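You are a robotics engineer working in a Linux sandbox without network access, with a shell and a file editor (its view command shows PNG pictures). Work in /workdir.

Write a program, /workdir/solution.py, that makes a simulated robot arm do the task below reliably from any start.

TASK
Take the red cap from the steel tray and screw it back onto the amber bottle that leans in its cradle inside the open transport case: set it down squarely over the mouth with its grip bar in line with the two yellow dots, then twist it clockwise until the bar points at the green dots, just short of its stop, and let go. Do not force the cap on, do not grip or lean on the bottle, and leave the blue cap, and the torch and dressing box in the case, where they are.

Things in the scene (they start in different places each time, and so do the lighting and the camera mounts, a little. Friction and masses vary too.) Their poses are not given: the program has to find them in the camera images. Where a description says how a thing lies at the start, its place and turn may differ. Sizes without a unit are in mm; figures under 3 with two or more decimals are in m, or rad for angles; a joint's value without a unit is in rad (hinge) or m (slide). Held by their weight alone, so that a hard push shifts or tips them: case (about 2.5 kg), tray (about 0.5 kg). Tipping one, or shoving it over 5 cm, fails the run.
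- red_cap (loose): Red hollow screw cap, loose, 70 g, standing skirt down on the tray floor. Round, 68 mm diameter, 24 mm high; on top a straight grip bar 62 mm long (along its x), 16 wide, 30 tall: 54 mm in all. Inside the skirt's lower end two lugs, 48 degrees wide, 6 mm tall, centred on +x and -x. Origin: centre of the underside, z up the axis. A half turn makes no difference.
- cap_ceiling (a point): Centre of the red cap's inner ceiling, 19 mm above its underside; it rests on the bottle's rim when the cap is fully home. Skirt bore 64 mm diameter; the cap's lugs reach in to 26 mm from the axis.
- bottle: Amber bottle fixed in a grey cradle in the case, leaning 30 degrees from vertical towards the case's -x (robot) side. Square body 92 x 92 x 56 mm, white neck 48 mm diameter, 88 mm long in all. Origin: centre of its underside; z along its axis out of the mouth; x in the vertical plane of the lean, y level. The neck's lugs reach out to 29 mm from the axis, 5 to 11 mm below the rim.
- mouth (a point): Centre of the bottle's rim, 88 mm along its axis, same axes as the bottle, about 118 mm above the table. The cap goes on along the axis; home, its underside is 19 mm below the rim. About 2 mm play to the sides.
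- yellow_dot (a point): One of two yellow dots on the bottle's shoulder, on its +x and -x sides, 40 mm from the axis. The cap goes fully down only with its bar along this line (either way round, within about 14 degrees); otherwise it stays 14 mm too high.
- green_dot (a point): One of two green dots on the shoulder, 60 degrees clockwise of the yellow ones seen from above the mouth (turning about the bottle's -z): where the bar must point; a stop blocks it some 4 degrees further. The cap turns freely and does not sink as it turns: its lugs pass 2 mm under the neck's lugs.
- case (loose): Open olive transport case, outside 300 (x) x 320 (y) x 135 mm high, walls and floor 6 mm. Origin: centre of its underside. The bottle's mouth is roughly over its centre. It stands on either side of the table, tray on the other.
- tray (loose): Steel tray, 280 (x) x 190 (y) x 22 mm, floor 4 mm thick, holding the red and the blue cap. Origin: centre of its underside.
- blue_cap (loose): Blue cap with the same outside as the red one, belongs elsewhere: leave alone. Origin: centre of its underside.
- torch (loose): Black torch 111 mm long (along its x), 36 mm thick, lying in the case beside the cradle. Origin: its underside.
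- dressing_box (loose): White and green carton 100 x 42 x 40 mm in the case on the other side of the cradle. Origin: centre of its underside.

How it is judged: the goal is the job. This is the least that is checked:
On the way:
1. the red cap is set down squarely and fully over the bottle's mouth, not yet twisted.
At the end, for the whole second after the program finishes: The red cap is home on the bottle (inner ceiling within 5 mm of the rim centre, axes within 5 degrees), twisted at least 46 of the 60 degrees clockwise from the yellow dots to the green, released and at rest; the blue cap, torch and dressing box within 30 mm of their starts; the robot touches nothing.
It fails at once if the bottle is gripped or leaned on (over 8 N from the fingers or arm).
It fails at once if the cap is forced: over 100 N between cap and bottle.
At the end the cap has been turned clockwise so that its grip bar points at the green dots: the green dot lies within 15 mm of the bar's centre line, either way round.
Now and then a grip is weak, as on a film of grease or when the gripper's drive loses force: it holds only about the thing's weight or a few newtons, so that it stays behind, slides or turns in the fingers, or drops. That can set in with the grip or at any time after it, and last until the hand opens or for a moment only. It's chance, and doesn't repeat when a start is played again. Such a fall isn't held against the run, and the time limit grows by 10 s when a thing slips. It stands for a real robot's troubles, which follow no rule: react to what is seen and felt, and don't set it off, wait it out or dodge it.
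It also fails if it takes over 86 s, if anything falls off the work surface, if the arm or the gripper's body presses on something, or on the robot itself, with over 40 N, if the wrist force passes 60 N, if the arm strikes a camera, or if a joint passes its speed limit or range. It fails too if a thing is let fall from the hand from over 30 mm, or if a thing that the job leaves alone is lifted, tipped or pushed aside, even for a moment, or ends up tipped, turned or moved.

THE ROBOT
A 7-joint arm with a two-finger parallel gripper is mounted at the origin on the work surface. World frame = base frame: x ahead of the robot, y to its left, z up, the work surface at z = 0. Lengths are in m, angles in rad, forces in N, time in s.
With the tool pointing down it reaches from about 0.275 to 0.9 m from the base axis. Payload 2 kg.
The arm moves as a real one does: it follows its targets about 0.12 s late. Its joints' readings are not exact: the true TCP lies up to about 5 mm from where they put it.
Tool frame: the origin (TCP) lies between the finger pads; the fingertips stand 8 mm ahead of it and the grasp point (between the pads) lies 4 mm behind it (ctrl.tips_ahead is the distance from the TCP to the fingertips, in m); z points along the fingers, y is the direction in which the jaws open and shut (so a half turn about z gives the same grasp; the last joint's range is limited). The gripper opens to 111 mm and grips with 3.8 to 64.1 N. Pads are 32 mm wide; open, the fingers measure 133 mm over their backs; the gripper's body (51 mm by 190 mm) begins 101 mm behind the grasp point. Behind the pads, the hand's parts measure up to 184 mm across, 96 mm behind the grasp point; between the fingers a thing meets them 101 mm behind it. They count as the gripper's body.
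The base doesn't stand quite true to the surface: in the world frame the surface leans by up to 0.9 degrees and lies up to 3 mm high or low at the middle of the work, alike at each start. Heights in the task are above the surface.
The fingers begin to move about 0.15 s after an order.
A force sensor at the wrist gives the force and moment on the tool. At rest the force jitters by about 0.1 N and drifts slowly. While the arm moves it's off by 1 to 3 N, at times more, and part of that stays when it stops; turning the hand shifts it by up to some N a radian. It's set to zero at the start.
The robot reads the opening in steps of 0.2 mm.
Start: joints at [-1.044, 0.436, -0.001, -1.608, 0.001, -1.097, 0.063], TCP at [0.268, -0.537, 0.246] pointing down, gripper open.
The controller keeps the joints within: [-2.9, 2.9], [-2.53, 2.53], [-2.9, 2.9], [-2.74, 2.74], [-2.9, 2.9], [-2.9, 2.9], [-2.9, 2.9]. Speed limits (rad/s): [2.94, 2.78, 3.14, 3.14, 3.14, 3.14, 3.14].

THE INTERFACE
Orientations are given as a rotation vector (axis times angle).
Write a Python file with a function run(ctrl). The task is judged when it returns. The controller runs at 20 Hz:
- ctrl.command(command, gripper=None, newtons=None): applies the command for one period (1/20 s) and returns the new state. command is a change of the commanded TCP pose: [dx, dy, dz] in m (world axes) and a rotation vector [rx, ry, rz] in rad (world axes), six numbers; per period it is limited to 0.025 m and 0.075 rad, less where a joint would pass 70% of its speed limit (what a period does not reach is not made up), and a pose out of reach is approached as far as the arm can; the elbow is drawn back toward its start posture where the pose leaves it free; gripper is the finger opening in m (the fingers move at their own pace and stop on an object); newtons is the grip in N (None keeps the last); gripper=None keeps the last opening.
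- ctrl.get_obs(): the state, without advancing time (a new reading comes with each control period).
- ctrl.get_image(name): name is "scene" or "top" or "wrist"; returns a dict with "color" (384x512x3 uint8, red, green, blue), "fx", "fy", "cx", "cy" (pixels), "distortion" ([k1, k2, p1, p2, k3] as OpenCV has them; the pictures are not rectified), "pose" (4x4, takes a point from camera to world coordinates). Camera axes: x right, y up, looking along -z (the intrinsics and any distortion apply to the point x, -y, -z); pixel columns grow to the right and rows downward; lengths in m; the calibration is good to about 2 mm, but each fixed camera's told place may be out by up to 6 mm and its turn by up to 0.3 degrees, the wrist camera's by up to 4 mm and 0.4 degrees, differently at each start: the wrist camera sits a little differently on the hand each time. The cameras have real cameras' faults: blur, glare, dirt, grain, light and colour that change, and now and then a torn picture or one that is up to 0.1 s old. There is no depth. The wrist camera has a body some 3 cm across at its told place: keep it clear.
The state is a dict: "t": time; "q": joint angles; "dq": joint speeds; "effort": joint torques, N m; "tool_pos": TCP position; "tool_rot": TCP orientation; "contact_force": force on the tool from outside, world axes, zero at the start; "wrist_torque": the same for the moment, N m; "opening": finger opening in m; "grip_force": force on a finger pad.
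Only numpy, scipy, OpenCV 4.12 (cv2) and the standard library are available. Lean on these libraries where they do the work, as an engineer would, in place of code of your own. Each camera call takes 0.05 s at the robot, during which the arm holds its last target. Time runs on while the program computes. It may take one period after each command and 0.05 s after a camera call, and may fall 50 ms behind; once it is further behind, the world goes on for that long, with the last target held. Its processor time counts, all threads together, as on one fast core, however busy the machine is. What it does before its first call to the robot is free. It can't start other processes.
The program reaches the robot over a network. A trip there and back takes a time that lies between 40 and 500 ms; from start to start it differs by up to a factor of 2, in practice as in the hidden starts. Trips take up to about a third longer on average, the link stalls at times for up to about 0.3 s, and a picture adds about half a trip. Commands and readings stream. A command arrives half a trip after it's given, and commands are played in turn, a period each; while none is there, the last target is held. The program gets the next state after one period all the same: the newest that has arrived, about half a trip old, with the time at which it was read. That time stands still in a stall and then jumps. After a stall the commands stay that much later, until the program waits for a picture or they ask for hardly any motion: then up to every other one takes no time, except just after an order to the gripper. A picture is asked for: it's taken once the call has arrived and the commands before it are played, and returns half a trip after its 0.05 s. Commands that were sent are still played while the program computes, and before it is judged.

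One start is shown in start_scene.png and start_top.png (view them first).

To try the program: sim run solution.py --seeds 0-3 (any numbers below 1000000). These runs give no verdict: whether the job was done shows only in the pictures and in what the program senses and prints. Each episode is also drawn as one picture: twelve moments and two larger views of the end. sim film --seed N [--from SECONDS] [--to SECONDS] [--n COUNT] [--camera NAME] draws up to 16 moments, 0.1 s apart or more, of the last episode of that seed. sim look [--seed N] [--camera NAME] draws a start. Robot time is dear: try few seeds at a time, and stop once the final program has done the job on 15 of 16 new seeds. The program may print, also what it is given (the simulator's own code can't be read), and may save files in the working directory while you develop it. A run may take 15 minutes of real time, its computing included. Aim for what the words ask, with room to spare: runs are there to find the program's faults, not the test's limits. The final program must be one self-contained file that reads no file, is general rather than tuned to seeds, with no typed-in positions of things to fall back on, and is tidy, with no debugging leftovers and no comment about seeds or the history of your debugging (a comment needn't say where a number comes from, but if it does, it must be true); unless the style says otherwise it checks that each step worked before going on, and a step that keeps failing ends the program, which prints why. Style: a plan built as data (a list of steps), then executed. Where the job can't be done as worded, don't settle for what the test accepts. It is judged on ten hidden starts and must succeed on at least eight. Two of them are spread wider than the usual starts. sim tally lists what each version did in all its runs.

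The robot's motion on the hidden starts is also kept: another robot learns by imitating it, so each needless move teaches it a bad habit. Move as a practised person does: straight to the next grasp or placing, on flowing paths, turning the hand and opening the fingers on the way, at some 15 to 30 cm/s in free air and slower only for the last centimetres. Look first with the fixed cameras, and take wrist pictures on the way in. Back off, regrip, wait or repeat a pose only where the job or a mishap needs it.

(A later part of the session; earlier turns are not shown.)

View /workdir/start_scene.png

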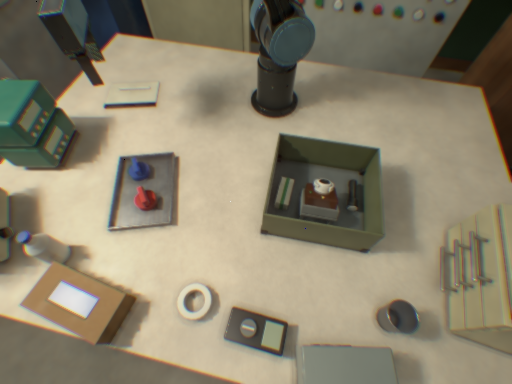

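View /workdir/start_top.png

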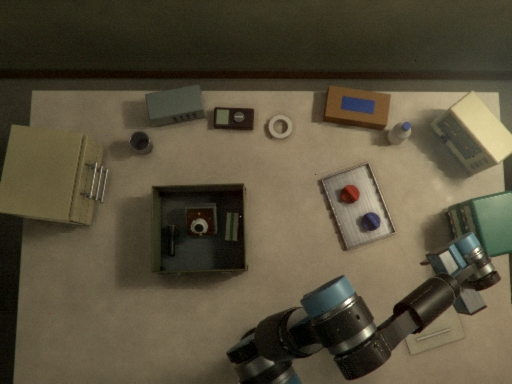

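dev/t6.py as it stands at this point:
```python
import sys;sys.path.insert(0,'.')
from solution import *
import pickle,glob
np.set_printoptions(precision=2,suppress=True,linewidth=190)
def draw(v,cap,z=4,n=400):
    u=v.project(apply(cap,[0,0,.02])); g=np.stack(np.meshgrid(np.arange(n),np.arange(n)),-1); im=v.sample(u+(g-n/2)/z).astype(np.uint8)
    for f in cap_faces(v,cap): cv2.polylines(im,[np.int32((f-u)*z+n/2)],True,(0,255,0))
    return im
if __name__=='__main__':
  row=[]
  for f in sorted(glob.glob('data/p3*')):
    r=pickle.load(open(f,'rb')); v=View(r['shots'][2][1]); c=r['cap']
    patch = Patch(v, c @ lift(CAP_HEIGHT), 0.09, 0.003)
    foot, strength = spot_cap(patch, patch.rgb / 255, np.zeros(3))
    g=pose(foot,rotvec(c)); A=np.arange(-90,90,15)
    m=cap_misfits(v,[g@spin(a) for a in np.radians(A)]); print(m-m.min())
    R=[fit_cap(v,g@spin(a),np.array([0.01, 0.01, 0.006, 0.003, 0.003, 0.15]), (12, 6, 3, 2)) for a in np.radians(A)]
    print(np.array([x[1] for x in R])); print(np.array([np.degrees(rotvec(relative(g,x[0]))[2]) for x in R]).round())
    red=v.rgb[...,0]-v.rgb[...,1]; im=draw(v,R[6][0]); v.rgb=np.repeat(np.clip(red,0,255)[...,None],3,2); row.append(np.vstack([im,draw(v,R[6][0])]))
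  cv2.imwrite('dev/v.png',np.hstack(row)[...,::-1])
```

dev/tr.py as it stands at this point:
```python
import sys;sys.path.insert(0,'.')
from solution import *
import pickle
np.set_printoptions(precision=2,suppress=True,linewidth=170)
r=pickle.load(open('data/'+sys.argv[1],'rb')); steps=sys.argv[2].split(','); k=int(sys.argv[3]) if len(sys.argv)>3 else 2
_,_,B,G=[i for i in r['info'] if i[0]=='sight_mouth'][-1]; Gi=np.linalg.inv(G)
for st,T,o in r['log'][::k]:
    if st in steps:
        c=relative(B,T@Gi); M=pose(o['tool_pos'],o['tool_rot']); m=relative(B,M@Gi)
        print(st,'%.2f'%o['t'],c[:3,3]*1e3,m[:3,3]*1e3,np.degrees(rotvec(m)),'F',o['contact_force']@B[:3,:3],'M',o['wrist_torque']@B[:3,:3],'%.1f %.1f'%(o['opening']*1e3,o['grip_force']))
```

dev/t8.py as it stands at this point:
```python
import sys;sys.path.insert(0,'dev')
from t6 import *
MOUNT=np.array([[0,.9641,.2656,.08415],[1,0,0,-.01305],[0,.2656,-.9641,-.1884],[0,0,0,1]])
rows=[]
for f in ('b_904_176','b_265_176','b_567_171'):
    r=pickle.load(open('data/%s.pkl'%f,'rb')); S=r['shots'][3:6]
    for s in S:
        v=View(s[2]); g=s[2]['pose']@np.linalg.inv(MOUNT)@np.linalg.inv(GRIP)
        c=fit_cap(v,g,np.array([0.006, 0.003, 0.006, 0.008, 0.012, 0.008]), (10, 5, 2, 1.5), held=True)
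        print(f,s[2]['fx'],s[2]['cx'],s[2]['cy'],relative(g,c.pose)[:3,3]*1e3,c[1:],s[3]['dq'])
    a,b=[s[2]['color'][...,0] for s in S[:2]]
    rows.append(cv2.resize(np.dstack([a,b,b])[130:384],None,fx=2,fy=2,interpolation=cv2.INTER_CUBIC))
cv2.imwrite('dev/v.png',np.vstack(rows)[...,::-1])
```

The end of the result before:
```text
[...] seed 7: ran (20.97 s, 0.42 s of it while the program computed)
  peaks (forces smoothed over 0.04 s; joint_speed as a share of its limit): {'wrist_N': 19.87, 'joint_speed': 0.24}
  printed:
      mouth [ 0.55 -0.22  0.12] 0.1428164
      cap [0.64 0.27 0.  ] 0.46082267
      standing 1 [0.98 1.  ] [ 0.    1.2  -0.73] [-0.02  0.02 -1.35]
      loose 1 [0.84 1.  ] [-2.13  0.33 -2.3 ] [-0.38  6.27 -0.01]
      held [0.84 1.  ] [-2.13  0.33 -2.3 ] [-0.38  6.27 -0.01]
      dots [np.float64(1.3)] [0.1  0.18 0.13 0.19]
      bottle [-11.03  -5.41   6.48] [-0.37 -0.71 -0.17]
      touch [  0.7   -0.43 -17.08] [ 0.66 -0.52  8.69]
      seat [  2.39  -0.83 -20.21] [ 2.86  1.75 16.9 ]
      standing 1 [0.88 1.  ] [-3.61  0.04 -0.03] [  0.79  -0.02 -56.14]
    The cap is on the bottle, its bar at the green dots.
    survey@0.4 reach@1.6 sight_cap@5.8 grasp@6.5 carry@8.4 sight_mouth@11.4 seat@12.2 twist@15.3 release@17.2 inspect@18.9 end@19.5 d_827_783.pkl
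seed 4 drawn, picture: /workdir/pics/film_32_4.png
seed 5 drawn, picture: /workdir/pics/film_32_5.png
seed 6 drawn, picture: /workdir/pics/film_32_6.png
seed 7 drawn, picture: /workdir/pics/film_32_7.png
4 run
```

```bash
cd /workdir; cat > dev/t10.py <<'E'
import sys;sys.path.insert(0,'dev')
from t6 import *
MOUNT=np.array([[0,.9641,.2656,.08415],[1,0,0,-.01305],[0,.2656,-.9641,-.1884],[0,0,0,1]])
row=[]
for f,k in (('d_848_816',3),('d_827_783',3),('d_134_819',3),('d_134_819',4)):
    s=pickle.load(open('data/%s.pkl'%f,'rb'))['shots'][k][2]; v=View(s); g=s['pose']@np.linalg.inv(MOUNT)@np.linalg.inv(GRIP)
    c=fit_held_cap(v,g); row.append(np.vstack([draw(v,c.pose@lift(.004)@lift(-.004),3,420),cv2.resize(s['color'][150:290,205:345],None,fx=3,fy=3,interpolation=cv2.INTER_CUBIC)]))
cv2.imwrite('dev/v.png',np.hstack(row)[...,::-1])
E
python3 dev/t10.py; python3 dev/tr.py d_134_819.pkl seat,open_fingers,grasp,find_cap 3 | sed -n 14,62p | cut -c1-170
```

View /workdir/dev/v.png

```text
  loose 1 [0.94 1.  ] [-0.88 -1.22 -0.18] [-0.24 10.76  0.04]
  held [0.94 1.  ] [-0.88 -1.22 -0.18] [-0.24 10.76  0.04]
  loose 1 [0.85 1.  ] [-2.23  0.24 -2.27] [-0.38  6.29  0.  ]
  held [0.85 1.  ] [-2.23  0.24 -2.27] [-0.38  6.29  0.  ]
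  loose 1 [0.95 1.  ] [-0.81 -1.43 -4.29] [-0.13 -3.65  0.01]
  held [0.95 1.  ] [-0.81 -1.43 -4.29] [-0.13 -3.65  0.01]
  loose 1 [0.88 1.  ] [-2.85 -1.5   0.95] [-0.04 -3.02  0.01]
  held [0.87 1.  ] [-3.9  -1.55  0.57] [-0.12 -0.37  0.04]
grasp 9.28 [-72.91 619.47 -95.47] [-72.61 618.82 -94.73] [ -8.45  25.9  -27.24] F [ 0.79 -0.61  1.  ] M [-0.06 -0.42 -0.04] 20.5 0.8
seat 13.83 [-23.04   4.22  74.48] [-22.5    4.11  75.18] [ 0.13 -3.6   0.35] F [-0.25 -0.38 -0.66] M [-0.03  0.21  0.02] 15.9 10.0
seat 13.96 [-21.38   3.92  71.65] [-22.57   3.96  75.18] [ 0.13 -3.59  0.33] F [-0.15 -0.4  -0.71] M [-0.03  0.2   0.02] 15.9 10.0
seat 14.13 [-17.67   3.24  65.28] [-22.58   3.93  75.19] [ 0.13 -3.59  0.33] F [-0.26 -0.44 -1.01] M [-0.02  0.21  0.02] 15.9 10.0
seat 14.28 [-11.9    2.18  55.38] [-22.54   3.94  75.15] [ 0.13 -3.6   0.33] F [-0.32 -0.55 -1.09] M [-0.03  0.21  0.01] 15.9 10.0
seat 14.42 [-5.45  1.   41.42] [-21.83   3.76  74.4 ] [ 0.12 -3.59  0.29] F [-0.2  -0.4  -0.52] M [-0.02  0.24  0.02] 15.9 10.0
seat 14.53 [-1.49  0.27 26.82] [-20.1    2.58  71.98] [ 0.03 -3.51  0.25] F [-0.52 -0.42  0.07] M [-0.01  0.24  0.03] 15.9 10.0
seat 14.72 [-0.12  0.02 14.88] [-14.61   1.7   61.94] [ 0.03 -2.72  0.19] F [-0.18  0.14  0.14] M [-0.01  0.25  0.03] 15.9 10.0
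seat 14.88 [-0.    0.    5.99] [-7.66  0.91 49.16] [ 0.03 -1.56  0.13] F [-0.4  -0.56 -0.12] M [-0.01  0.19  0.01] 15.9 10.0
seat 15.03 [ 0.   -0.    0.23] [-2.46  0.45 34.22] [ 0.05 -0.47  0.09] F [ 0.37  0.24 -0.49] M [-0.02  0.12  0.02] 15.9 10.0
seat 15.17 [-0.   -0.   -3.95] [-1.35  0.72 21.03] [0.12 0.09 0.02] F [-0.4  -0.26 -0.64] M [-0.01  0.12  0.01] 15.9 10.0
seat 15.26 [ 0.   -0.   -8.06] [-0.69  0.2  14.84] [ 0.07  0.05 -0.01] F [-0.92 -0.26 -0.42] M [-0.01  0.13  0.01] 15.9 10.0
seat 15.47 [ -0.    -0.   -11.59] [ 0.5  -0.47  4.07] [-0.01 -0.08 -0.01] F [-0.79 -0.35 -0.2 ] M [-0.01  0.16  0.02] 15.9 10.0
seat 15.63 [ -0.    -0.   -14.46] [ 0.53 -0.46 -0.98] [-0.   -0.08 -0.01] F [-0.66 -0.54 -0.92] M [-0.02  0.14  0.02] 15.9 10.0
seat 15.76 [  0.     0.   -16.68] [ 0.76 -0.55 -3.39] [-0.02 -0.11 -0.01] F [-0.78 -0.26 -0.53] M [-0.03  0.15  0.02] 15.9 10.0
seat 15.89 [ -0.    -0.   -18.25] [ 0.96 -0.52 -6.97] [-0.02 -0.13  0.01] F [-0.59 -0.67 -0.31] M [-0.01  0.16  0.02] 15.9 10.0
seat 16.08 [  0.    0.  -19.6] [  0.53  -0.27 -11.86] [ 0.01 -0.07  0.01] F [-0.08 -0.43 -0.47] M [-0.01  0.15  0.02] 15.9 10.0
seat 16.23 [  0.     0.   -20.95] [  0.64  -0.19 -14.44] [ 0.01 -0.08  0.02] F [-0.33 -0.72 -0.74] M [-0.03  0.13  0.02] 15.9 10.0
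seat 16.37 [ -0.    -0.   -22.28] [  0.77  -0.05 -16.42] [ 0.02 -0.09  0.03] F [-0.26 -0.45 -0.68] M [-0.03  0.13  0.03] 15.9 10.0
seat 16.51 [ -0.    -0.   -23.42] [  0.82   0.07 -17.89] [ 0.02 -0.09  0.04] F [ 0.1  -0.35 -0.57] M [-0.03  0.12  0.03] 15.9 10.0
seat 16.68 [  0.    -0.   -24.26] [  0.62  -0.2  -19.28] [ 0.01 -0.08  0.01] F [-0.08 -0.1   0.77] M [ 0.06  0.25 -0.02] 15.9 10.0
seat 16.83 [ -0.    -0.   -24.78] [  0.82  -0.45 -20.66] [-0.01 -0.1   0.01] F [-0.02 -0.36  1.41] M [0.02 0.22 0.02] 15.9 10.0
seat 16.98 [  0.    -0.   -24.99] [  0.78  -0.55 -21.95] [-0.01 -0.1   0.01] F [ 0.2  -0.51  1.33] M [-0.01  0.2   0.02] 15.9 10.0
seat 17.12 [  0.  -0. -25.] [  0.67  -0.54 -23.02] [-0.01 -0.09  0.  ] F [-0.08 -0.77  1.15] M [-0.04  0.2   0.04] 15.9 10.0
seat 17.28 [  0.  -0. -25.] [  0.65  -0.5  -23.92] [-0.01 -0.09  0.  ] F [ 0.04 -0.42  1.12] M [-0.05  0.2   0.02] 15.9 10.0
seat 17.43 [  0.  -0. -25.] [  0.62  -0.47 -24.43] [-0.   -0.09  0.  ] F [ 0.02 -0.43  1.03] M [-0.06  0.21  0.04] 15.9 10.0
open_fingers 18.43 [  0.  -0. -25.] [  0.68  -0.49 -24.77] [-0.   -0.09  0.01] F [-0.01 -0.36  0.65] M [-0.05  0.18  0.03] 15.9 10.0
open_fingers 18.59 [  0.  -0. -25.] [  0.53  -0.46 -24.77] [-0.   -0.08  0.  ] F [-0.14 -0.37  0.32] M [-0.05  0.18  0.03] 15.9 10.0
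open_fingers 18.74 [  0.  -0. -25.] [  0.49  -0.46 -24.77] [-0.   -0.07  0.  ] F [-0.25 -0.48  0.71] M [-0.06  0.17  0.03] 15.9 10.0
open_fingers 18.88 [  0.  -0. -25.] [  0.47  -0.43 -24.74] [ 0.   -0.07  0.  ] F [-0.4  -0.58 -0.42] M [-0.02  0.15  0.03] 15.9 10.0
open_fingers 19.03 [  0.  -0. -25.] [  0.52  -0.43 -24.6 ] [-0.01 -0.08 -0.  ] F [ 0.07 -0.22  0.13] M [-0.02  0.13  0.02] 18.1 0.0
grasp 19.20 [  0.  -0. -25.] [  0.69  -0.48 -24.5 ] [-0.01 -0.1   0.  ] F [-0.19 -0.35  0.26] M [-0.01  0.15  0.02] 43.4 0.0
grasp 19.33 [ -0.35  -0.25 -24.89] [  0.75  -0.5  -24.5 ] [-0.01 -0.1   0.  ] F [-0.27 -0.34  0.16] M [-0.    0.14  0.02] 45.0 0.0
grasp 19.48 [ -0.95  -0.71 -24.69] [  0.73  -0.49 -24.51] [-0.01 -0.1   0.  ] F [ 0.17 -0.28  0.29] M [-0.01  0.13  0.02] 45.0 0.0
grasp 19.63 [ -1.56  -1.16 -24.48] [  0.64  -0.44 -24.51] [-0.01 -0.09  0.  ] F [ 0.11 -0.51  0.11] M [-0.01  0.13  0.02] 45.0 0.0
grasp 19.80 [ -2.28  -1.61 -24.26] [  0.41  -0.66 -24.66] [-0.01 -0.26  0.1 ] F [ 0.87 -0.19  0.23] M [-0.02  0.11  0.01] 45.0 0.0
grasp 19.95 [ -2.83  -1.95 -24.09] [ -0.35  -0.57 -24.81] [-0.01 -1.59  0.08] F [ 0.22 -0.74 -0.42] M [-0.01  0.14  0.01] 45.0 0.0
grasp 20.09 [ -2.85  -1.97 -24.08] [ -0.98  -1.57 -23.44] [-0.11 -3.18  0.01] F [-0.45 -0.8   0.09] M [-0.01  0.2   0.02] 45.0 0.0
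grasp 20.24 [ -2.85  -1.97 -24.08] [ -1.42  -2.72 -22.63] [-0.18 -3.85 -0.03] F [-0.49 -0.5  -0.  ] M [-0.03  0.21  0.02] 45.0 0.0
grasp 20.40 [ -2.85  -1.97 -24.08] [ -0.98  -2.7  -22.93] [-0.15 -3.95  0.05] F [ 0.21 -0.4   0.06] M [-0.01  0.2   0.02] 45.0 0.0
grasp 20.49 [ -2.85  -1.97 -24.08] [ -1.45  -2.5  -23.19] [-0.12 -3.91  0.05] F [ 0.16 -0.45 -0.02] M [-0.02  0.2   0.01] 45.0 0.0
grasp 20.70 [ -2.85  -1.97 -24.08] [ -2.1   -1.61 -23.6 ] [-0.02 -3.83  0.  ] F [ 6.77 18.26 15.78] M [ 4.45 -0.18 -1.55] 16.5 10.0
seat 20.84 [ -2.85  -1.97 -24.18] [ -2.01  -1.27 -23.7 ] [-0.01 -3.85 -0.04] F [2.37 1.49 6.77] M [ 0.4   0.29 -0.17] 15.9 10.0
seat 20.99 [ -2.85  -1.97 -24.58] [ -1.94  -1.31 -23.83] [-0.02 -3.87 -0.02] F [0.41 0.48 0.55] M [ 0.28  0.2  -0.07] 15.9 2.9
seat 21.14 [ -2.85  -1.97 -25.3 ] [ -2.13  -1.41 -23.82] [-0.03 -3.85 -0.01] F [0.52 1.69 0.32] M [ 0.53  0.15 -0.17] 15.9 2.8
seat 21.29 [ -2.85  -1.97 -26.31] [ -2.27  -1.54 -23.77] [-0.04 -3.83 -0.01] F [0.79 2.14 0.08] M [ 0.65  0.14 -0.21] 16.1 2.8
seat 21.45 [ -2.85  -1.97 -27.59] [ -2.58  -1.68 -23.9 ] [-0.05 -3.8   0.01] F [0.57 2.71 0.11] M [ 0.74  0.18 -0.26] 16.1 2.8
seat 21.56 [ -2.85  -1.97 -28.67] [ -2.74  -1.8  -24.28] [-0.06 -3.79  0.02] F [0.28 3.21 0.56] M [ 0.78  0.19 -0.26] 16.1 2.8
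seat 21.75 [ -2.85  -1.97 -29.45] [ -3.11  -1.82 -25.37] [-0.06 -3.77  0.02] F [0.38 3.26 0.51] M [ 0.85  0.21 -0.28] 16.1 2.8
```

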